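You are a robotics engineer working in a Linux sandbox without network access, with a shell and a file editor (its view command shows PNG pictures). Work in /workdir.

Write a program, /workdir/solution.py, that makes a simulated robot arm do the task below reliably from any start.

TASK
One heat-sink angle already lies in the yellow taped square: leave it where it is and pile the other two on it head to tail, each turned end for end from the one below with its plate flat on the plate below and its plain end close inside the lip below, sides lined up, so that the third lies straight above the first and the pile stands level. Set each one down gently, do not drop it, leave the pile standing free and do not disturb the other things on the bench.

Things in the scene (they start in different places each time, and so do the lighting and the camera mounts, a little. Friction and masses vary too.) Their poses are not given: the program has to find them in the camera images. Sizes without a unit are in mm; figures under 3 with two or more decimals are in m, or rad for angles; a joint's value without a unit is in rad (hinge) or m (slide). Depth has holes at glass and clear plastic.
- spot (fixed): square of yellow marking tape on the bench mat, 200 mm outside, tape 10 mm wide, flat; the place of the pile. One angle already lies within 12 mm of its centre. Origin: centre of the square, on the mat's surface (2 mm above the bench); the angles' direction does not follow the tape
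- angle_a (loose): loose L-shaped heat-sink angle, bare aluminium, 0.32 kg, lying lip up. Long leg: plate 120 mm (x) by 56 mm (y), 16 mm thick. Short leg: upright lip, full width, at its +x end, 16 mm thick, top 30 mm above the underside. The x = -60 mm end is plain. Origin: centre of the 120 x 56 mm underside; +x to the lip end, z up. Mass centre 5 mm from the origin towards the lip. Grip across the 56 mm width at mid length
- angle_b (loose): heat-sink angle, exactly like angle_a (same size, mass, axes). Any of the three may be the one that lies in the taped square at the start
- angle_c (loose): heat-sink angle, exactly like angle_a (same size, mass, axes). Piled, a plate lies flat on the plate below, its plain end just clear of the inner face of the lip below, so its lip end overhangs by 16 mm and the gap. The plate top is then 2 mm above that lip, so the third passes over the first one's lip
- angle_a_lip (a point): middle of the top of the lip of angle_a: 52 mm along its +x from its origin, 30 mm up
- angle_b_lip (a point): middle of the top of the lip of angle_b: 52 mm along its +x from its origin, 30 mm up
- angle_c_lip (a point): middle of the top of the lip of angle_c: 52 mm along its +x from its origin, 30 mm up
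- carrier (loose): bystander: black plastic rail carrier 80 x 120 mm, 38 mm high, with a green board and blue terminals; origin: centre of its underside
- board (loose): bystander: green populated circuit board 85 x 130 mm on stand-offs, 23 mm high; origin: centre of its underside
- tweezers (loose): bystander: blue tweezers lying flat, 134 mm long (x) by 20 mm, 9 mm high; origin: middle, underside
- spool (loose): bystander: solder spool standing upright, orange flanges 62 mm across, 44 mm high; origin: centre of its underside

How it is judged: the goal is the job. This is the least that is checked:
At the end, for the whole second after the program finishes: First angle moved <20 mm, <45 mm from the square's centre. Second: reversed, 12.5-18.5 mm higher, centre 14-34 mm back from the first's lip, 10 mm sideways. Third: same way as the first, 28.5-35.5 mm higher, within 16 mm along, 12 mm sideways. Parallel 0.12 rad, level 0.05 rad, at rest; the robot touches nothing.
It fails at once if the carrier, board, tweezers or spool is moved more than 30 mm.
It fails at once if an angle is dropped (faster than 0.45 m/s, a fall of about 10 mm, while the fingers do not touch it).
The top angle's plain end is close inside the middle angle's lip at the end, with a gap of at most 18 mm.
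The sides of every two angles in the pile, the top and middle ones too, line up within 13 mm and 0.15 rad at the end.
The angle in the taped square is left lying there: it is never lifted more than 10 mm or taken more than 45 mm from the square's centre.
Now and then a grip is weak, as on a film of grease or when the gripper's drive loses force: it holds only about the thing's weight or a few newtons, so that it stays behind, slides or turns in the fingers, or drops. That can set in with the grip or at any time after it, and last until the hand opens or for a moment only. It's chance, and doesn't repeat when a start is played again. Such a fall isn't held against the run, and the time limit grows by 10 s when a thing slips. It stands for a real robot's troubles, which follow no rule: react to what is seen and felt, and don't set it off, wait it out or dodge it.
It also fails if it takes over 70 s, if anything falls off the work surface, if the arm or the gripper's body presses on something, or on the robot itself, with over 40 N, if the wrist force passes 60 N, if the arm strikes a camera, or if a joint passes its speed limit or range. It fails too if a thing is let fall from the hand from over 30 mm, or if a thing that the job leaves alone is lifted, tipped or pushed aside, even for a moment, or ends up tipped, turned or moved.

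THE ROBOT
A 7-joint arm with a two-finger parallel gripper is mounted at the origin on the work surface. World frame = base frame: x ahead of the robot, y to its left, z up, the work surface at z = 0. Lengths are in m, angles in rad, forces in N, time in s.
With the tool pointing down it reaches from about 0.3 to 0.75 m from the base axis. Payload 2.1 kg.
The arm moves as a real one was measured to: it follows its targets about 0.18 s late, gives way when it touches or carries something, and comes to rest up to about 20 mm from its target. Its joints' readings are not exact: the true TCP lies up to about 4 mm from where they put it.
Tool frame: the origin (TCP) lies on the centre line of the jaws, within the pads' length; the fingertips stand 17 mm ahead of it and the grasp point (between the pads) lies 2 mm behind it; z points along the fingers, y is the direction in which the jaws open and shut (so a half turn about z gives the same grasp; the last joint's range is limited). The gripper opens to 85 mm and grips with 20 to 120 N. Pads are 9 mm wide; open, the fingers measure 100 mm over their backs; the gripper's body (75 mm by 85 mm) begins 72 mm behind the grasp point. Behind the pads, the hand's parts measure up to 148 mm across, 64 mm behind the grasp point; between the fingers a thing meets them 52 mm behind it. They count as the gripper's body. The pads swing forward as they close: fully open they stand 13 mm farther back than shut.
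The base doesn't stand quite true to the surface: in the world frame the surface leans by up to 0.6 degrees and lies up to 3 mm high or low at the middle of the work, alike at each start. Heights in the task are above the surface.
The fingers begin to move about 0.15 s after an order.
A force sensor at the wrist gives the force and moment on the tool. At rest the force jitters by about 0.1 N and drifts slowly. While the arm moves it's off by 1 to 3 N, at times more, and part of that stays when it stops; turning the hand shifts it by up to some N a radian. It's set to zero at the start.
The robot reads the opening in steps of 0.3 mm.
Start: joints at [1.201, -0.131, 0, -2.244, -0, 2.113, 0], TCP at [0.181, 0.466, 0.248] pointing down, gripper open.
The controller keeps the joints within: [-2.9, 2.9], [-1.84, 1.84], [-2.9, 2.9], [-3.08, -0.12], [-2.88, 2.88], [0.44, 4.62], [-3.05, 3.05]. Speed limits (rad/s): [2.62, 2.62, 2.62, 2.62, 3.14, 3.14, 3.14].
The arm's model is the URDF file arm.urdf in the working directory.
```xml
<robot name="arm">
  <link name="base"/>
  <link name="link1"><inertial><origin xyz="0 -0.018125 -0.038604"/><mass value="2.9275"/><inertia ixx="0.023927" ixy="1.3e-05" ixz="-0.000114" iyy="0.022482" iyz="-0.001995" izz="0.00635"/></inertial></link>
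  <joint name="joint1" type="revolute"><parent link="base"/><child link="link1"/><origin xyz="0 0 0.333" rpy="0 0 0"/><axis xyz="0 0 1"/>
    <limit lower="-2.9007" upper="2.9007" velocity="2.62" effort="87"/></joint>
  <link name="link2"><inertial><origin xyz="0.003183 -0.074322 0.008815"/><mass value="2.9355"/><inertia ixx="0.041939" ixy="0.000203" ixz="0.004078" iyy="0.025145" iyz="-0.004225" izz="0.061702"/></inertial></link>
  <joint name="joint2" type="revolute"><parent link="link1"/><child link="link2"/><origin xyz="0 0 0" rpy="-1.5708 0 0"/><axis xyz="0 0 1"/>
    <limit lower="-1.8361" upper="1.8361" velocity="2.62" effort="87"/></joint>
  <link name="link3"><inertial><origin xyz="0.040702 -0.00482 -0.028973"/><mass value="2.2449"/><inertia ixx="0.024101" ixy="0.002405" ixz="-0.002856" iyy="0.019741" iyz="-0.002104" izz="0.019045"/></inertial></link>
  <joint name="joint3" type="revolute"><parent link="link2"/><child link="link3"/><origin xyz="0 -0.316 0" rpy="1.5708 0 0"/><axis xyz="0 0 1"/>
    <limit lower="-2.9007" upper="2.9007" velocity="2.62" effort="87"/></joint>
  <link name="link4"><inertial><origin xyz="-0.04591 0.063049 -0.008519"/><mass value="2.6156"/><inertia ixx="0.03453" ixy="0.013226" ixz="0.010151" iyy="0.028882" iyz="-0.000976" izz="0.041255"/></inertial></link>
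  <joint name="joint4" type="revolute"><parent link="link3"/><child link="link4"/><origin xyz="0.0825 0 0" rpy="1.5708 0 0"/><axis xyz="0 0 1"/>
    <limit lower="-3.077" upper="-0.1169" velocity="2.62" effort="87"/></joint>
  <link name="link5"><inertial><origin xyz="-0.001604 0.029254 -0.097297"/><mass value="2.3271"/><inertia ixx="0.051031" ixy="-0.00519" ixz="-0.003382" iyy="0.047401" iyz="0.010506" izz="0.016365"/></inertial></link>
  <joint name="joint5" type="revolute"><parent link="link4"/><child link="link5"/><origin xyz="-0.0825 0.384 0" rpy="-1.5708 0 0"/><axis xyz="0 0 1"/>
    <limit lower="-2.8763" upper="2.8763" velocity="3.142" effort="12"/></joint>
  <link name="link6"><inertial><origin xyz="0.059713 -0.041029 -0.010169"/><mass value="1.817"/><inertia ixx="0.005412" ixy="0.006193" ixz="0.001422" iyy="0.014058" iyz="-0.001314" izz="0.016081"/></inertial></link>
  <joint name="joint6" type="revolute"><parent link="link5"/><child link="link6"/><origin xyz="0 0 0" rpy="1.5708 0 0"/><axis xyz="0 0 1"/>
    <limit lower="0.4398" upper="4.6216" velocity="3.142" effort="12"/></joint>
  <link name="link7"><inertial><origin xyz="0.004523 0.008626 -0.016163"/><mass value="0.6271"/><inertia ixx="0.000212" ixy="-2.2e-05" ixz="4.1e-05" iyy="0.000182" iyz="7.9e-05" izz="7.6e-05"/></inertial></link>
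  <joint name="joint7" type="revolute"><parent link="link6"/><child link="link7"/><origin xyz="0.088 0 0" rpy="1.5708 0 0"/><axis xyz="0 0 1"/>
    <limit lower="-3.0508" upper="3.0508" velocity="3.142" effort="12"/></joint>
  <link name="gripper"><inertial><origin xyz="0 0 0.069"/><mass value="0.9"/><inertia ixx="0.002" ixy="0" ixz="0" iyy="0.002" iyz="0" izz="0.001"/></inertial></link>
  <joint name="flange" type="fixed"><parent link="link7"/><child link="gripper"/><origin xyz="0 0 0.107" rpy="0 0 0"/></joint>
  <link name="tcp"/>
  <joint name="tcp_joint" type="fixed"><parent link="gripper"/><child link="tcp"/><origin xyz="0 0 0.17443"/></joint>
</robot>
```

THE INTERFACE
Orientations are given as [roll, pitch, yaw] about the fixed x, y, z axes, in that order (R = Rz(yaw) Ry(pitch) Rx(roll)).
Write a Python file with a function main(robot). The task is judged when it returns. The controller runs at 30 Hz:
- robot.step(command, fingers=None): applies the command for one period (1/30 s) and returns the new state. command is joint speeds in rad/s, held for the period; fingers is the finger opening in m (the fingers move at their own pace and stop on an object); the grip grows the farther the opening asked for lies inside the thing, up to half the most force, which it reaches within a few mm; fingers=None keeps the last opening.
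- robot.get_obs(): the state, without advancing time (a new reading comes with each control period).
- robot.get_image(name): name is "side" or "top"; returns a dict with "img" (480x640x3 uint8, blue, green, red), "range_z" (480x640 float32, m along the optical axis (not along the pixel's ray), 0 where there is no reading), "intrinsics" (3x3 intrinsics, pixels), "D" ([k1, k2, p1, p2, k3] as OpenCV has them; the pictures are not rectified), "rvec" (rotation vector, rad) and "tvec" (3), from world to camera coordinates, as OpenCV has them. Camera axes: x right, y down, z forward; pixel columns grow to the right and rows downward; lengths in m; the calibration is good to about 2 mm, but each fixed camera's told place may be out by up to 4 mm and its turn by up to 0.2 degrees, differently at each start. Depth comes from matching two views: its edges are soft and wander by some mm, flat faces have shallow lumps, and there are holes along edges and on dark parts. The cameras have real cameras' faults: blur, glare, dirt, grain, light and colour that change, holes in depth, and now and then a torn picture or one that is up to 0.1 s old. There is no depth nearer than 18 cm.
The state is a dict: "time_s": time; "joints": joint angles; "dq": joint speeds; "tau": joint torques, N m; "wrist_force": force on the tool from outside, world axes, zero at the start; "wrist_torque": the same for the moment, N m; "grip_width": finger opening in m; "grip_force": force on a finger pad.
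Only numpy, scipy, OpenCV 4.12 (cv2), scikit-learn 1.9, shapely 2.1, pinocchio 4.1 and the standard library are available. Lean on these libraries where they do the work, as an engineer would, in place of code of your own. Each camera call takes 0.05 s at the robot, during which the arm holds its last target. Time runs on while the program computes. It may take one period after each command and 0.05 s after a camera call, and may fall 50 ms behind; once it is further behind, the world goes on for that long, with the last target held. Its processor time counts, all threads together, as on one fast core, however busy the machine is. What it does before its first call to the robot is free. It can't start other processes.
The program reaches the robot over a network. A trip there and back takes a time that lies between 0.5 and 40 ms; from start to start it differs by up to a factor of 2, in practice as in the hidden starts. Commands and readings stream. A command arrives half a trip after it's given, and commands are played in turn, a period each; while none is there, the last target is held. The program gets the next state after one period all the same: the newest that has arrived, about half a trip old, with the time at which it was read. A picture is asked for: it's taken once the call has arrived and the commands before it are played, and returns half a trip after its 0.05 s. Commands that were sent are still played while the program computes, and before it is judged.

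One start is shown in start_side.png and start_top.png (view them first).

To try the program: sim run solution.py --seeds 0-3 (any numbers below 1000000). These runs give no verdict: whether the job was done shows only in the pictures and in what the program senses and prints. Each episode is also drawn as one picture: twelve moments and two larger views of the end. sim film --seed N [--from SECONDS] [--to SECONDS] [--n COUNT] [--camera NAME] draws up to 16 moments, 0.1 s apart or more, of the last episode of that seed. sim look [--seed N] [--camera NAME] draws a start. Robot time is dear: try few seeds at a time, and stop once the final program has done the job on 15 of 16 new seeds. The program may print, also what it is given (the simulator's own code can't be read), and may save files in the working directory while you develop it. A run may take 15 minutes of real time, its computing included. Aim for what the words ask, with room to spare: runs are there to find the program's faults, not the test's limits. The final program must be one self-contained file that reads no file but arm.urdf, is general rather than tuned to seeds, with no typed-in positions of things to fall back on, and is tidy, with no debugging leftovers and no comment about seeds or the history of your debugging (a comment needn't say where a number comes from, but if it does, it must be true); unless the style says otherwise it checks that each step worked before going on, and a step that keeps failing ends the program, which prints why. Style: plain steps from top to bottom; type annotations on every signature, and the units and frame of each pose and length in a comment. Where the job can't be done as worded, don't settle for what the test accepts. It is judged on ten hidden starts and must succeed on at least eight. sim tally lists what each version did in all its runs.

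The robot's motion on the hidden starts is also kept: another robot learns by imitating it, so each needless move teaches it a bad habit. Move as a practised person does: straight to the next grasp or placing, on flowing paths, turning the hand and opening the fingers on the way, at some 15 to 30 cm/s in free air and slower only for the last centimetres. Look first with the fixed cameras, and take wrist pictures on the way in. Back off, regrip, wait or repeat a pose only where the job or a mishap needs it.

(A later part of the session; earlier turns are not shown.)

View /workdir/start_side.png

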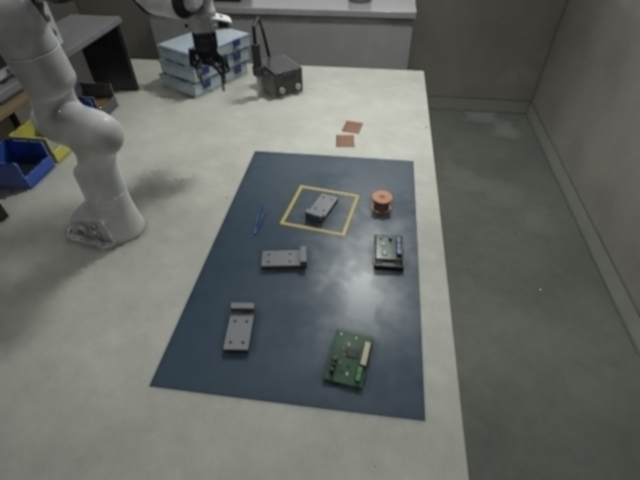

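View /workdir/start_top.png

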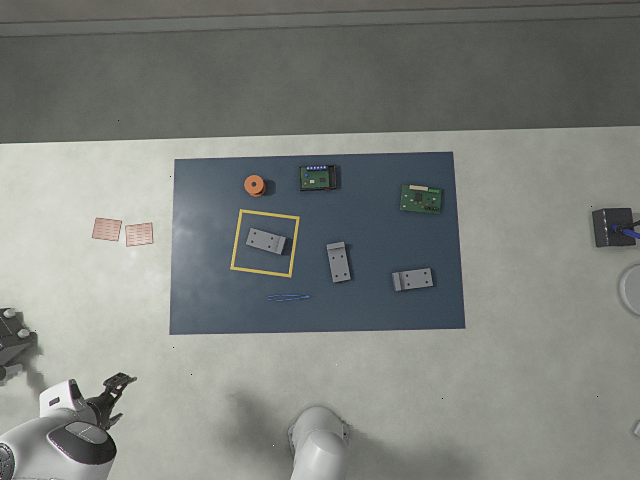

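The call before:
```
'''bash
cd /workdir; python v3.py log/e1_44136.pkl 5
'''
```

```text
 0.37 [ 180.6  465.8  246.3] [  -0.1   -0.4   -1.9] [  -3.8    1.5    0.1] q [   0.0    3.8   -0.0    0.2    0.0   -0.5   -0.1] F [  -0.3   -0.1    0.1] [   0.0   -0.1   -0.0] 85.4 0
 0.53 [ 180.6  465.8  246.3] [  -0.2   -0.4   -1.9] [  -3.8    1.5    0.1] q [   0.0    3.8    0.0    0.1    0.0   -0.4   -0.1] F [   0.1   -0.1    0.1] [   0.1    0.0   -0.1] 85.4 0
 0.70 [ 181.0  465.2  245.8] [  -0.7    0.4   -1.9] [  -4.8    1.9    5.4] q [   1.6    6.0   -0.0    2.7   -0.0   -1.9   -3.8] F [   0.1    0.7    0.3] [   0.3    0.3    0.0] 85.4 0
 0.87 [ 187.3  458.3  241.2] [  -0.4    1.7   -3.7] [ -13.7    5.6    4.5] q [   2.1   19.0   -0.0   14.5    0.0  -10.2   -2.4] F [  -0.4   -0.2    0.4] [   0.6    0.5    0.0] 85.4 0
 1.03 [ 204.5  441.3  231.7] [   2.5    4.0   -6.7] [ -21.4    9.9    0.4] q [  -1.1   39.0   -0.2   29.6   -0.0  -14.2   -1.7] F [  -0.4    0.4    0.6] [   0.9    0.4   -0.0] 85.4 0
 1.20 [ 231.7  409.8  219.9] [   6.3    4.4   -7.8] [ -23.6   13.5   -2.7] q [  -6.1   50.5   -1.0   38.3    0.0  -15.0   -4.4] F [  -1.8    0.3   -0.2] [   1.3    0.2    0.0] 85.4 0
 1.37 [ 267.1  364.0  205.9] [   9.4    2.6   -7.0] [ -21.6   16.4   -3.6] q [ -11.4   53.0   -2.3   40.9    0.0  -14.9  -10.0] F [  -1.4   -0.9   -1.7] [   1.2   -0.1   -0.1] 85.4 0
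 1.53 [ 308.1  307.1  188.7] [  10.9   -0.6   -6.2] [ -16.3   17.5   -2.1] q [ -15.5   49.5   -3.8   37.6    0.0  -12.0  -17.0] F [  -0.6    0.2   -2.1] [   1.0   -0.5   -0.1] 85.4 0
 1.70 [ 350.4  242.9  170.7] [   9.0   -4.7   -4.0] [  -8.3   14.0    1.4] q [ -16.8   33.0   -5.0   25.6    0.0   -8.9  -23.2] F [  -1.2   -1.6   -1.2] [   0.7   -0.9   -0.1] 85.4 0
 1.87 [ 390.9  177.5  155.0] [   3.8   -7.8    1.2] [  -0.8    4.6    6.8] q [ -14.9    0.8   -5.9    6.0    0.0   -9.7  -27.5] F [  -1.3   -1.4    0.6] [   0.4   -1.5   -0.2] 85.4 0
 2.03 [ 426.4  116.3  135.4] [  -4.8   -8.9    1.9] [   1.3   -2.0   13.3] q [ -10.4  -25.2   -6.3  -23.4   -0.0    0.5  -30.0] F [  -2.8    0.1   -0.4] [  -0.2   -0.9   -0.0] 85.4 0
 2.20 [ 460.4   64.6  117.4] [ -10.3   -6.9    1.9] [   0.3   -0.8   20.2] q [  -5.0  -33.7   -6.5  -36.7    0.0    3.8  -31.7] F [  -2.9    1.1   -1.1] [  -0.3   -1.3   -0.1] 85.4 0
 2.37 [ 491.2   23.1  101.9] [ -11.8   -4.4    1.2] [  -0.7    3.6   26.2] q [  -0.9  -30.3   -6.5  -36.8   -0.0    2.9  -33.6] F [  -2.9    1.0    0.1] [  -0.6   -1.7   -0.1] 85.4 0
 2.53 [ 514.6   -7.1   89.3] [ -11.8   -2.7   -0.7] [  -0.9    8.3   30.2] q [   1.5  -22.8   -6.5  -33.2    0.0    2.1  -35.2] F [  -2.2    0.5    0.1] [  -0.7   -1.9    0.1] 85.4 0
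 2.70 [ 530.0  -25.0   80.9] [ -10.7   -1.3   -2.5] [  -0.8    9.4   31.8] q [   3.6  -15.3   -6.5  -29.1    0.0    4.4  -34.5] F [  -2.3    0.2   -0.0] [  -0.7   -1.9    0.0] 85.4 0
 2.87 [ 537.6  -31.9   77.1] [  -9.1    0.1   -3.6] [  -1.0    8.7   30.0] q [   6.2   -9.9   -6.5  -24.8    0.0    6.3  -30.1] F [  -2.7    1.0   -0.2] [  -0.6   -1.8    0.0] 85.4 0
 3.03 [ 539.9  -32.5   76.7] [  -7.8    0.8   -3.5] [  -1.1    7.4   23.7] q [   7.8   -7.9   -6.5  -21.8    0.0    6.6  -22.3] F [  -2.4    1.0   -0.1] [  -0.2   -1.5    0.0] 85.4 0
 3.20 [ 540.3  -32.5   77.0] [  -7.4    0.8   -3.2] [  -1.2    6.6   20.6] q [   7.7   -7.9   -6.5  -21.1   -0.0    6.6  -19.2] F [  -2.4    1.0    0.1] [  -0.2   -1.4    0.1] 85.4 0
 3.37 [ 540.3  -32.5   77.0] [  -7.4    0.8   -3.2] [  -1.2    6.6   19.9] q [   7.7   -8.0   -6.5  -21.0    0.0    6.6  -18.5] F [  -2.2    1.2    0.0] [  -0.3   -1.3    0.0] 85.4 0
 3.53 [ 540.3  -32.5   77.1] [  -7.4    0.8   -3.2] [  -1.2    6.6   19.9] q [   7.8   -7.9   -6.5  -21.0   -0.0    6.6  -18.4] F [  -1.9    1.1   -0.1] [  -0.2   -1.4    0.1] 85.4 0
 3.70 [ 540.3  -32.5   77.0] [  -7.4    0.8   -3.2] [  -1.2    6.6   19.8] q [   7.7   -7.9   -6.5  -21.1   -0.0    6.6  -18.4] F [  -2.3    1.0    0.3] [  -0.1   -1.4    0.1] 85.4 0
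 3.87 [ 540.3  -32.5   77.0] [  -7.4    0.8   -3.2] [  -1.2    6.6   19.8] q [   7.7   -7.9   -6.5  -21.0    0.0    6.6  -18.4] F [  -2.1    0.9    0.4] [  -0.1   -1.5    0.0] 85.4 0
 4.03 [ 540.6  -32.5   77.3] [  -7.1    0.8   -2.9] [  -1.2    5.9   18.2] q [   7.8   -7.9   -6.5  -20.5    0.0    6.7  -16.8] F [  -2.0    0.9   -0.2] [  -0.2   -1.3   -0.0] 85.4 0
 4.20 [ 542.5  -32.6   78.6] [  -5.2    0.7   -1.6] [  -1.5    2.4   13.1] q [  10.3  -10.6   -8.7  -23.9    0.0    8.8  -17.8] F [  -2.8    1.3    0.5] [  -0.2   -1.4    0.0] 85.4 0
 4.37 [ 544.8  -32.8   80.1] [  -2.9    0.5   -0.1] [  -1.8   -1.6    8.0] q [  12.9  -12.7  -10.9  -25.9    0.0   11.0  -17.9] F [  -2.2    1.2    0.2] [  -0.2   -1.3   -0.0] 85.4 0
 4.53 [ 546.6  -33.0   80.6] [  -1.1    0.3    0.4] [  -1.9   -3.8    4.3] q [  15.3  -13.2  -13.0  -26.9   -0.0   13.2  -17.9] F [  -2.5    1.7    0.6] [  -0.2   -1.3    0.1] 85.4 0
 4.70 [ 547.6  -33.5   80.3] [  -0.1   -0.2    0.0] [  -2.0   -4.1    1.8] q [  17.0  -12.5  -15.2  -27.4   -0.0   15.4  -18.1] F [  -2.3    1.2    0.6] [  -0.4   -1.2    0.1] 85.4 0
 4.87 [ 548.2  -34.0   79.8] [   0.5   -0.7   -0.4] [  -1.8   -4.1    0.3] q [  18.0  -11.7  -16.8  -27.5    0.0   17.7  -18.4] F [  -2.0    1.4    0.1] [  -0.2   -1.3   -0.0] 85.4 0
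 5.03 [ 548.6  -34.0   79.7] [   0.9   -0.7   -0.5] [  -1.3   -4.1   -0.3] q [  18.3  -11.2  -17.2  -27.8    0.0   19.8  -18.4] F [  -2.4    1.5   -0.2] [  -0.3   -1.3    0.1] 85.4 0
 5.20 [ 548.7  -33.7   79.7] [   1.0   -0.4   -0.5] [  -0.9   -4.3   -0.3] q [  18.5  -10.9  -17.2  -28.1    0.0   22.0  -18.3] F [  -2.1    1.6   -0.0] [  -0.2   -1.3    0.1] 85.4 0
 5.37 [ 548.8  -33.5   79.8] [   1.1   -0.2   -0.4] [  -0.6   -4.5   -0.2] q [  18.6  -10.5  -17.2  -28.4    0.0   24.2  -18.2] F [  -2.4    1.4    0.1] [  -0.2   -1.4    0.1] 85.4 0
 5.53 [ 548.7  -33.4   79.7] [   1.0   -0.1   -0.5] [  -0.4   -4.1   -0.2] q [  18.6  -10.1  -17.2  -28.6    0.0   26.0  -18.1] F [  -2.5    1.4    0.4] [  -0.2   -1.2    0.1] 85.4 0
 5.70 [ 548.2  -33.3   78.8] [   0.5   -0.0   -0.1] [  -0.1   -2.2   -0.2] q [  18.5  -10.6  -17.2  -28.6    0.0   25.1  -18.1] F [  -2.1    1.2    0.8] [  -0.3   -1.4    0.1] 85.4 0
 5.87 [ 545.7  -33.2   73.3] [  -2.0    0.1    1.2] [   0.5    7.7   -0.3] q [  18.5  -14.1  -17.2  -27.5    0.1   11.9  -18.0] F [  -2.6    0.3    0.5] [  -0.3   -1.4    0.0] 85.4 0
 6.03 [ 543.6  -33.0   61.9] [  -4.1    0.3    2.5] [   1.0   16.6   -0.2] q [  18.5  -17.6  -17.1  -26.0    0.0   -1.7  -17.9] F [  -2.9    1.8    1.0] [  -0.3   -1.3    0.0] 85.4 0
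 6.20 [ 544.4  -33.0   45.6] [  -3.3    0.3    1.5] [   0.9   14.1   -0.1] q [  18.5  -16.6  -17.1  -25.5    0.1   -2.3  -17.9] F [  -1.7    1.6   -0.1] [  -0.3   -1.5    0.2] 85.4 0
 6.37 [ 545.1  -33.1   29.4] [  -2.6    0.2   -1.1] [   0.7   11.1   -0.2] q [  18.5  -13.0  -17.1  -25.1    0.1   -1.4  -17.7] F [  -2.6    2.1   -0.4] [  -0.2   -1.5    0.1] 85.4 0
 6.53 [ 546.2  -33.1   19.6] [  -1.5    0.2   -2.7] [   0.6    8.8   -0.1] q [  18.5   -8.9  -17.0  -22.4    0.0   -2.3  -17.7] F [  -1.7    0.9   -0.3] [  -0.1   -1.6    0.1] 85.4 0
 6.70 [ 547.6  -33.3   17.9] [  -0.1    0.0   -2.4] [   0.4    6.0   -0.2] q [  18.5   -7.0  -17.0  -19.2    0.1   -4.4  -17.6] F [  -2.4    1.3   -0.1] [  -0.3   -1.4    0.1] 85.4 0
 6.87 [ 549.3  -33.3   18.8] [   1.6   -0.0   -1.4] [   0.3    3.0   -0.2] q [  18.4   -4.7  -16.9  -14.9    0.1   -6.0  -17.5] F [  -2.1    1.3    0.4] [  -0.3   -1.4   -0.0] 85.4 0
 7.03 [ 549.9  -33.4   19.1] [   2.2   -0.0   -1.1] [   0.1    1.4   -0.1] q [  18.4   -2.1  -16.9  -12.1    0.1   -6.5  -17.4] F [  -2.5    1.5    0.1] [  -0.3   -1.4    0.1] 85.4 0
 7.20 [ 550.0  -33.3   19.1] [   2.3   -0.0   -1.1] [   0.1    0.9   -0.1] q [  18.4    0.4  -16.8   -9.0    0.1   -7.4  -17.3] F [  -2.5    1.2    0.3] [  -0.2   -1.3    0.1] 85.4 0
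 7.37 [ 550.1  -33.4   19.1] [   2.4   -0.1   -1.1] [   0.1    0.7   -0.2] q [  18.4    3.0  -16.7   -5.8    0.1   -8.2  -17.3] F [  -2.7    1.5    0.2] [  -0.2   -1.4    0.1] 85.4 0
 7.53 [ 550.1  -33.4   19.2] [   2.4   -0.1   -1.0] [   0.1    0.5   -0.1] q [  18.4    5.5  -16.7   -2.6    0.1   -9.1  -17.2] F [  -2.5    1.3    0.3] [  -0.3   -1.3    0.1] 85.4 0
 7.93 [ 550.1  -33.4   19.1] [   2.4   -0.1   -1.1] [   0.1    0.6   -0.2] q [  18.3    8.1  -16.7    0.6    0.1   -9.9  -17.1] F [  -2.7    1.3    0.2] [  -0.2   -1.5    0.0] 84.8 0
 8.10 [ 550.1  -33.4   19.2] [   2.4   -0.1   -1.1] [   0.1    0.5   -0.1] q [  18.4    8.6  -16.7    1.2    0.1  -10.0  -17.1] F [  -3.3    1.7    2.7] [   1.9    2.0    0.1] 60.7 1
 8.27 [ 550.9  -33.6   20.3] [   3.2   -0.3    0.1] [   0.1   -2.1   -0.8] q [  17.7    6.6  -16.3    1.2    0.1   -9.4  -16.8] F [  -2.7    1.3   -3.4] [  -0.4   -2.2    0.2] 52.6 65
 8.43 [ 550.8  -33.5   20.1] [   3.1   -0.2   -0.1] [   0.1   -1.7   -0.8] q [  17.7    6.9  -16.2    1.2    0.1   -9.4  -16.7] F [  -3.3    1.3    1.1] [   0.0    0.8   -0.0] 52.6 66
 8.60 [ 550.8  -33.5   20.1] [   3.1   -0.2   -0.1] [   0.1   -1.7   -0.8] q [  17.7    7.0  -16.2    1.2    0.1   -9.5  -16.7] F [  -3.2    1.2    1.0] [  -0.0    0.8    0.1] 52.6 66
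 8.77 [ 550.8  -33.5   20.1] [   3.1   -0.2   -0.1] [   0.1   -1.7   -0.8] q [  17.7    7.0  -16.3    1.2    0.1   -9.4  -16.8] F [  -3.3    1.2    0.8] [  -0.0    0.8   -0.1] 52.6 66
 8.93 [ 550.8  -33.5   20.1] [   3.1   -0.2   -0.1] [   0.1   -1.8   -0.8] q [  17.7    6.9  -16.3    1.2    0.1   -9.5  -16.8] F [  -2.9    1.3    1.0] [   0.1    0.8    0.1] 52.6 66
 9.10 [ 550.8  -33.5   20.1] [   3.1   -0.2   -0.1] [   0.1   -1.7   -0.7] q [  17.7    6.9  -16.2    1.2    0.1   -9.5  -16.8] F [  -3.1    1.3    0.8] [   0.1    0.8    0.1] 52.6 66
 9.27 [ 550.8  -33.5   20.1] [   3.1   -0.2   -0.6] [   0.1   -1.8   -0.7] q [  17.8    8.1  -16.2    1.3    0.1   -8.4  -16.7] F [  -2.9    1.2    0.3] [   0.0    0.2   -0.0] 52.6 66
 9.43 [ 551.1  -33.5   20.7] [   3.4   -0.2   -6.9] [   0.0   -2.7   -0.7] q [  17.8   22.8  -16.3    2.8    0.0    5.7  -16.7] F [  -2.4    1.6   -4.0] [  -0.0   -1.3    0.1] 52.6 65
 9.60 [ 553.0  -33.7   28.5] [   5.3   -0.4  -14.3] [  -0.3   -7.9   -0.8] q [  17.7   41.2  -16.3    4.7    0.1   27.5  -16.8] F [  -2.1    0.6   -4.9] [  -0.1   -1.5    0.1] 52.6 65
 9.77 [ 553.9  -33.7   46.7] [   6.2   -0.4  -14.5] [  -0.3   -9.0   -0.8] q [  17.7   42.1  -16.2    4.7    0.1   29.4  -16.7] F [  -2.3    0.9   -4.2] [  -0.2   -1.4    0.2] 52.6 65
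 9.93 [ 554.6  -33.8   64.7] [   6.9   -0.4  -10.3] [  -0.6  -12.0   -0.8] q [  17.7   32.8  -16.2    2.9    0.1   24.9  -16.7] F [  -2.6    0.6   -3.3] [  -0.1   -1.3    0.1] 52.6 65
10.10 [ 554.9  -33.8   72.3] [   7.2   -0.5   -7.8] [  -0.7  -14.1   -0.8] q [  17.7   27.1  -16.3    1.9    0.1   22.3  -16.8] F [  -2.2    1.3   -3.6] [  -0.1   -1.4    0.1] 52.6 65
10.27 [ 554.6  -33.7   72.3] [   6.9   -0.4   -7.9] [  -0.6  -13.1   -0.7] q [  17.7   27.0  -16.2    1.8    0.1   21.4  -16.8] F [  -2.2    1.0   -4.2] [  -0.2   -1.3   -0.1] 52.6 65
10.43 [ 554.6  -33.8   72.3] [   6.9   -0.5   -7.9] [  -0.6  -12.9   -0.7] q [  17.7   27.0  -16.2    1.8    0.1   21.1  -16.8] F [  -2.1    1.2   -3.9] [  -0.2   -1.2    0.1] 52.6 65
10.60 [ 554.5  -33.8   72.3] [   6.8   -0.5   -7.9] [  -0.6  -12.8   -0.8] q [  17.7   27.0  -16.3    1.8    0.1   21.1  -16.8] F [  -2.4    1.2   -4.0] [  -0.1   -1.3    0.0] 52.6 65
10.77 [ 554.5  -33.7   72.4] [   6.8   -0.4   -7.9] [  -0.6  -12.9   -0.7] q [  17.7   27.0  -16.2    1.8    0.1   21.1  -16.8] F [  -2.2    0.9   -4.1] [  -0.3   -1.3   -0.0] 52.6 65
10.93 [ 554.5  -33.7   72.3] [   6.8   -0.4   -7.9] [  -0.6  -12.8   -0.7] q [  17.7   27.1  -16.2    1.8    0.1   21.1  -16.8] F [  -2.3    1.2   -4.2] [  -0.2   -1.2    0.1] 52.6 65
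11.10 [ 554.5  -33.8   72.4] [   6.8   -0.4   -7.9] [  -0.6  -12.7   -0.7] q [  17.7   27.0  -16.2    1.8    0.1   21.0  -16.8] F [  -2.2    1.2   -4.0] [  -0.3   -1.4   -0.1] 52.6 65
11.27 [ 553.4  -33.3   72.0] [   5.7   -0.2   -8.2] [  -0.2   -8.6   -2.1] q [  17.2   32.3  -15.5    4.0    0.1   22.5  -15.1] F [  -2.2    1.0   -3.8] [  -0.5   -1.3   -0.0] 52.6 65
11.43 [ 552.1  -29.7   72.3] [   5.0    0.4   -7.8] [   1.9   -3.5  -17.9] q [  11.5   40.8   -9.4   10.2    0.1   23.7    1.1] F [  -2.3    1.4   -3.7] [  -0.5   -1.5   -0.0] 52.6 65
11.60 [ 550.7  -21.0   74.7] [   5.3    0.0   -5.2] [   3.3   -1.1  -18.6] q [   4.6   46.1   -3.6   17.8    0.1   21.4    2.2] F [  -2.5    0.5   -3.8] [  -1.0   -1.8   -0.0] 52.6 65
11.77 [ 546.9   -4.2   77.0] [   4.5    0.6   -2.4] [   3.3   -0.1  -12.3] q [   2.4   47.7   -0.6   21.1    0.1   19.8    2.8] F [  -2.4    0.7   -2.8] [  -0.9   -1.9    0.2] 52.6 65
11.93 [ 540.2   20.9   78.2] [   2.2    2.7   -0.7] [   2.9    3.5   -6.8] q [   1.8   47.6    3.5   22.5    0.1   15.1    6.5] F [  -2.1    0.3   -2.5] [  -0.5   -1.7   -0.1] 52.6 65
12.10 [ 532.1   50.6   78.4] [  -0.6    4.2    0.2] [   2.1    8.2   -5.2] q [   1.1   46.7    7.6   23.3    0.1    8.5   11.9] F [  -2.7    0.6   -4.2] [   0.1   -1.6   -0.1] 52.6 65
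12.27 [ 524.2   81.5   78.2] [  -2.8    4.2    0.8] [   1.0   11.7   -6.8] q [  -0.9   45.1   11.7   23.8    0.1    1.5   17.7] F [  -1.5   -1.5   -3.3] [   0.7   -1.4   -0.1] 52.6 65
12.43 [ 517.2  111.3   77.8] [  -4.0    3.0    1.2] [  -0.2   13.4  -10.4] q [  -3.5   43.1   15.2   23.9    0.2   -5.2   23.8] F [  -2.2   -0.0   -3.7] [   1.0   -1.1   -0.2] 52.6 65
12.60 [ 511.6  137.7   78.0] [  -4.3    1.2    2.2] [  -0.7   10.7  -13.8] q [  -5.5   37.8   17.1   20.6    0.1   -8.4   29.5] F [  -2.6   -1.1   -4.1] [   1.3   -0.8   -0.2] 52.6 65
12.77 [ 507.0  158.7   78.5] [  -4.6   -0.8    3.2] [  -0.3    5.4  -15.8] q [  -6.9   29.8   17.5   13.1    0.1   -8.0   34.2] F [  -1.2   -0.2   -3.3] [   1.3   -0.5   -0.2] 52.6 65
12.93 [ 503.5  173.1   78.9] [  -5.0   -2.5    4.0] [   0.4    1.2  -15.1] q [  -8.4   20.6   17.5    4.0    0.1   -7.1   36.9] F [  -1.6   -0.7   -3.5] [   1.2   -0.2   -0.1] 52.6 65
13.10 [ 501.6  180.9   79.1] [  -5.3   -3.9    4.4] [   0.7   -1.3  -11.4] q [  -9.8   11.4   17.2   -5.0    0.1   -6.1   36.7] F [  -1.0   -0.6   -3.5] [   0.9   -0.0   -0.0] 52.6 65
13.27 [ 501.1  183.3   78.7] [  -5.2   -4.5    4.1] [   0.8   -2.6   -3.9] q [ -10.9    3.8   16.6  -13.4    0.1   -4.3   32.3] F [  -1.4   -0.4   -3.5] [   0.7   -0.3   -0.2] 52.6 65
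13.43 [ 501.3  183.3   77.1] [  -5.0   -4.7    2.5] [   0.5   -2.4    4.2] q [ -11.8   -0.6   15.9  -20.7    0.2   -1.1   25.9] F [  -1.6   -1.4   -3.8] [   0.1   -0.0   -0.2] 52.6 65
13.60 [ 502.5  184.1   75.6] [  -3.8   -3.9    1.0] [   0.2   -1.6    6.3] q [ -12.3   -2.0   15.5  -23.6    0.1    0.5   23.7] F [  -1.6   -1.4   -3.7] [   0.2   -0.2   -0.2] 52.6 65
13.77 [ 504.3  185.7   74.7] [  -1.9   -2.3    0.1] [   0.3   -2.1    7.8] q [ -11.9   -1.5   15.0  -23.9    0.1    2.5   20.5] F [  -0.9   -0.9   -4.3] [   0.5   -0.0   -0.2] 52.6 65
13.93 [ 506.1  186.9   74.2] [  -0.2   -1.1   -0.3] [   0.7   -3.1    8.8] q [ -11.7   -0.6   14.5  -23.5    0.2    4.6   17.0] F [  -0.7   -1.1   -4.0] [   0.5   -0.2   -0.2] 52.6 65
14.10 [ 507.1  187.4   74.0] [   0.9   -0.6   -0.5] [   0.9   -3.7    9.2] q [ -11.7    0.2   14.0  -23.4    0.1    6.8   13.5] F [  -0.9   -1.1   -3.9] [   0.4   -0.1   -0.0] 52.6 65
14.50 [ 507.7  187.7   74.1] [   1.4   -0.3   -0.4] [   1.2   -4.3    9.1] q [ -11.7    0.6   13.5  -23.4    0.2    8.9   10.1] F [  -1.1   -1.1   -3.9] [   0.4   -0.2   -0.2] 52.6 65
14.67 [ 507.5  187.6   73.7] [   1.3   -0.4   -0.6] [   0.9   -3.6    9.1] q [ -11.6    1.2   12.9  -23.7    0.2   10.4    6.6] F [  -0.6   -0.5   -3.2] [   0.5   -0.4   -0.2] 52.6 65
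14.83 [ 506.3  187.2   69.2] [   0.1   -0.8    1.2] [  -0.8    1.2    9.1] q [ -11.5   -2.6   12.4  -22.9    0.2    2.1    3.1] F [  -1.7   -1.1   -3.2] [   0.3   -0.3   -0.3] 52.6 65
15.00 [ 506.1  187.1   59.3] [  -0.1   -0.9    2.1] [  -1.5    2.7    9.2] q [ -11.4   -3.9   11.9  -21.9    0.2   -0.9   -0.4] F [  -1.7   -0.8   -3.6] [   0.3   -0.4   -0.2] 52.6 65
15.17 [ 505.6  186.9   51.0] [  -0.6   -1.1   -1.6] [  -2.3    4.9    9.4] q [ -11.3    2.8   11.4  -21.3    0.2    2.2   -3.9] F [  -1.8   -0.8   -4.2] [   0.4   -0.3   -0.3] 52.6 65
15.33 [ 506.3  187.2   49.9] [   0.1   -0.8   -2.6] [  -1.9    3.8    9.3] q [ -11.3    5.4   10.9  -19.2    0.2    2.7   -7.4] F [  -1.4   -0.6   -3.3] [   0.4   -0.4   -0.2] 52.6 65
15.50 [ 507.5  187.6   50.8] [   1.3   -0.3   -1.8] [  -1.1    1.7    9.3] q [ -11.1    7.0   10.3  -16.1    0.2    1.7  -10.9] F [  -1.3   -0.5   -3.0] [   0.3   -0.4   -0.3] 52.6 65
15.89 [ 507.8  187.8   51.0] [   1.6   -0.2   -1.5] [  -0.9    1.1    9.3] q [ -11.0    9.3    9.8  -14.2    0.2    1.5  -14.4] F [  -1.4   -0.7   -3.2] [   0.2   -0.3   -0.1] 52.6 65
16.06 [ 507.8  187.8   51.0] [   1.6   -0.2   -1.5] [  -0.9    1.1    9.3] q [ -11.0   11.3    9.4  -12.6    0.2    1.2  -17.2] F [  -1.4   -0.6   -3.1] [   0.4   -0.4   -0.2] 52.6 65
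16.23 [ 507.8  187.8   51.0] [   1.6   -0.2   -1.5] [  -0.9    1.1    9.3] q [ -10.9   11.2    9.4  -12.6    0.2    1.2  -17.2] F [  -1.5   -0.7   -3.0] [   0.3   -0.3   -0.3] 52.6 65
16.39 [ 507.9  187.8   51.1] [   1.7   -0.2   -0.5] [  -0.8    0.8    9.3] q [ -10.9    9.0    9.4  -12.6    0.2   -0.7  -17.2] F [  -1.4   -0.9   -3.1] [   0.3   -0.4   -0.2] 52.6 65
16.56 [ 508.1  187.9   50.7] [   1.9   -0.1    1.6] [  -0.5   -0.0    9.3] q [ -11.0    4.5    9.4  -12.6    0.2   -4.2  -17.1] F [  -1.2   -0.8   -3.1] [   0.3   -0.4   -0.2] 52.6 65
16.73 [ 508.4  188.0   48.8] [   2.1   -0.0    2.3] [  -0.2   -0.8    9.3] q [ -10.9    3.2    9.4  -12.6    0.2   -4.7  -17.1] F [  -1.8   -1.3   -2.7] [  -0.1   -0.3   -0.2] 52.6 65
16.89 [ 509.0  188.2   47.8] [   2.8    0.2    3.8] [   0.7   -3.2    9.3] q [ -10.9    0.2    9.4  -12.8    0.2   -4.9  -17.1] F [  -2.0   -1.6   -1.4] [  -0.3   -0.4   -0.3] 52.6 66
17.06 [ 509.5  188.4   47.2] [   3.3    0.4    5.6] [   1.3   -5.0    9.3] q [ -10.9   -3.6    9.4  -13.0    0.3   -6.8  -17.1] F [  -1.8   -1.3   -0.9] [  -0.6   -0.3   -0.4] 52.6 66
17.23 [ 509.8  188.6   46.0] [   3.6    0.6    7.0] [   1.8   -6.4    9.5] q [ -10.8   -6.4    9.4  -13.2    0.2   -7.8  -17.2] F [  -2.3   -1.0   -0.1] [  -0.9   -0.0   -0.6] 52.6 66
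17.39 [ 510.3  188.8   45.0] [   4.0    0.8    8.5] [   2.4   -7.9    9.5] q [ -10.7   -9.5    9.4  -13.4    0.2   -9.0  -17.1] F [  -2.6   -1.2    0.9] [  -1.2    0.4   -0.7] 52.6 66
17.56 [ 510.5  189.0   43.9] [   4.3    1.0    9.8] [   2.8   -9.1    9.8] q [ -10.5  -12.6    9.4  -13.8    0.2  -10.5  -17.2] F [  -2.6   -1.3    1.7] [  -1.4    0.8   -0.5] 52.6 66
17.73 [ 510.8  189.2   42.8] [   4.6    1.2   11.2] [   3.2  -10.2    9.8] q [ -10.5  -15.7    9.4  -14.1    0.2  -12.1  -17.2] F [  -3.3   -1.5    2.4] [  -1.7    1.3   -0.5] 52.6 66
17.89 [ 511.0  189.3   41.7] [   4.7    1.3   12.6] [   3.5  -11.0    9.9] q [ -10.3  -18.8    9.4  -14.6    0.2  -13.9  -17.2] F [  -3.5   -1.3    3.3] [  -1.9    1.3   -0.6] 52.6 66
18.06 [ 511.5  189.6   40.6] [   5.2    1.6   14.0] [   4.2  -13.0   10.1] q [ -10.2  -21.7    9.4  -15.0    0.2  -14.3  -17.2] F [  -3.5   -1.4    4.4] [  -2.3    1.3   -0.7] 52.6 66
18.23 [ 511.8  189.7   40.4] [   5.6    1.7   16.3] [   4.7  -14.4   10.2] q [ -10.1  -26.9    9.4  -15.6    0.2  -17.4  -17.2] F [  -3.8   -1.6    6.2] [  -3.1    2.5   -0.6] 52.6 66
18.39 [ 511.9  189.8   40.4] [   5.7    1.8   17.3] [   4.8  -14.6   10.2] q [ -10.1  -29.2    9.4  -15.8    0.2  -19.2  -17.2] F [  -3.9   -1.2    6.0] [  -3.0    2.4   -0.8] 52.6 66
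18.56 [ 511.9  189.8   40.4] [   5.7    1.8   17.3] [   4.8  -14.6   10.2] q [ -10.1  -29.1    9.4  -15.7    0.2  -19.2  -17.2] F [  -3.8   -1.4    6.1] [  -3.0    2.5   -0.8] 52.6 66
18.95 [ 511.9  189.8   40.4] [   5.7    1.8   17.3] [   4.8  -14.6   10.1] q [ -10.1  -29.1    9.4  -15.8    0.2  -19.2  -17.2] F [  -3.7   -1.2    6.1] [  -3.1    2.4   -0.6] 52.6 66
19.12 [ 511.8  189.7   40.0] [   5.6    1.7   17.0] [   4.7  -14.3   10.2] q [ -10.1  -28.4    9.4  -15.8    0.2  -18.8  -17.2] F [  -1.1   -0.9    1.3] [   0.4    0.1   -0.2] 57.5 0
19.28 [ 510.5  189.3   33.7] [   4.3    1.3   10.6] [   3.2  -10.3   10.1] q [ -10.1  -15.3    9.4  -15.8    0.2  -10.0  -17.1] F [  -1.2   -1.0    0.3] [   0.5   -0.0   -0.2] 82.4 0
19.45 [ 509.7  188.9   29.8] [   3.5    0.9    6.8] [   2.4   -8.0   10.1] q [ -10.1   -7.3    9.4  -15.8    0.2   -4.3  -17.2] F [  -0.9   -0.8   -0.4] [   0.5   -0.2   -0.3] 85.1 0
19.62 [ 509.8  189.0   29.7] [   3.6    1.0    6.6] [   2.4   -8.1   10.2] q [ -10.1   -6.8    9.4  -15.5    0.2   -4.1  -17.2] F [  -1.4   -1.0   -0.1] [   0.4   -0.3   -0.2] 85.1 0
19.78 [ 509.9  189.0   29.8] [   3.7    1.0    6.7] [   2.5   -8.4   10.1] q [ -10.1   -6.8    9.4  -15.3    0.2   -4.0  -17.1] F [  -1.3   -0.9   -0.1] [   0.5   -0.3   -0.1] 85.1 0
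19.95 [ 509.9  189.0   29.8] [   3.7    1.0    6.7] [   2.4   -8.3   10.2] q [ -10.1   -6.8    9.4  -15.3    0.1   -4.0  -17.1] F [  -1.0   -1.0   -0.1] [   0.4   -0.3   -0.1] 85.1 0
20.12 [ 510.0  189.0   29.8] [   3.8    1.0    6.8] [   2.5   -8.5   10.1] q [ -10.1   -6.8    9.4  -15.1    0.2   -4.1  -17.1] F [  -1.1   -0.9   -0.0] [   0.5   -0.2   -0.2] 85.1 0
20.28 [ 512.6  190.0   31.9] [   6.4    2.0    4.2] [   4.4  -13.5   10.1] q [ -10.1    3.1    9.4   -9.7    0.2    5.8  -17.1] F [  -1.4   -1.2   -1.2] [   0.3    0.1   -0.2] 85.1 0
20.45 [ 516.9  191.6   47.2] [  10.7    3.6   -3.5] [   6.6  -19.6   10.2] q [ -10.1   28.1    9.4    0.8    0.2   26.7  -17.2] F [  -1.2   -1.1   -1.0] [   0.5   -0.1   -0.1] 85.1 0
20.62 [ 519.3  192.5   84.7] [  13.1    4.5   -4.1] [   6.5  -19.0   10.1] q [ -10.1   35.8    9.3    9.2    0.2   25.4  -17.2] F [  -0.7    0.2   -0.7] [   0.5   -0.3    0.0] 85.1 0
20.78 [ 519.4  192.6  129.2] [  13.2    4.6    2.2] [   8.3  -23.3   10.1] q [ -10.1   22.2    9.4    6.2    0.2   19.5  -17.2] F [  -0.9   -0.3    0.5] [   0.5   -0.3   -0.2] 85.1 0
20.95 [ 517.3  191.9  157.1] [  11.1    3.9    7.2] [  10.5  -29.4   10.1] q [ -10.0    5.1    9.4   -4.8    0.2   19.8  -17.2] F [  -1.3   -1.5    1.1] [   0.2    0.2   -0.1] 85.1 0
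21.12 [ 516.5  191.6  162.3] [  10.2    3.6    7.8] [  10.9  -30.4   10.1] q [ -10.1    1.4    9.4   -8.6    0.2   21.0  -17.1] F [  -1.3   -0.5   -0.1] [   0.3    0.1   -0.3] 85.1 0
21.28 [ 516.2  191.4  162.1] [  10.0    3.4    7.5] [  10.5  -29.2   10.0] q [ -10.1    1.7    9.4   -8.6    0.2   20.1  -17.2] F [  -1.5   -0.7   -0.2] [   0.4    0.2   -0.2] 85.1 0
```

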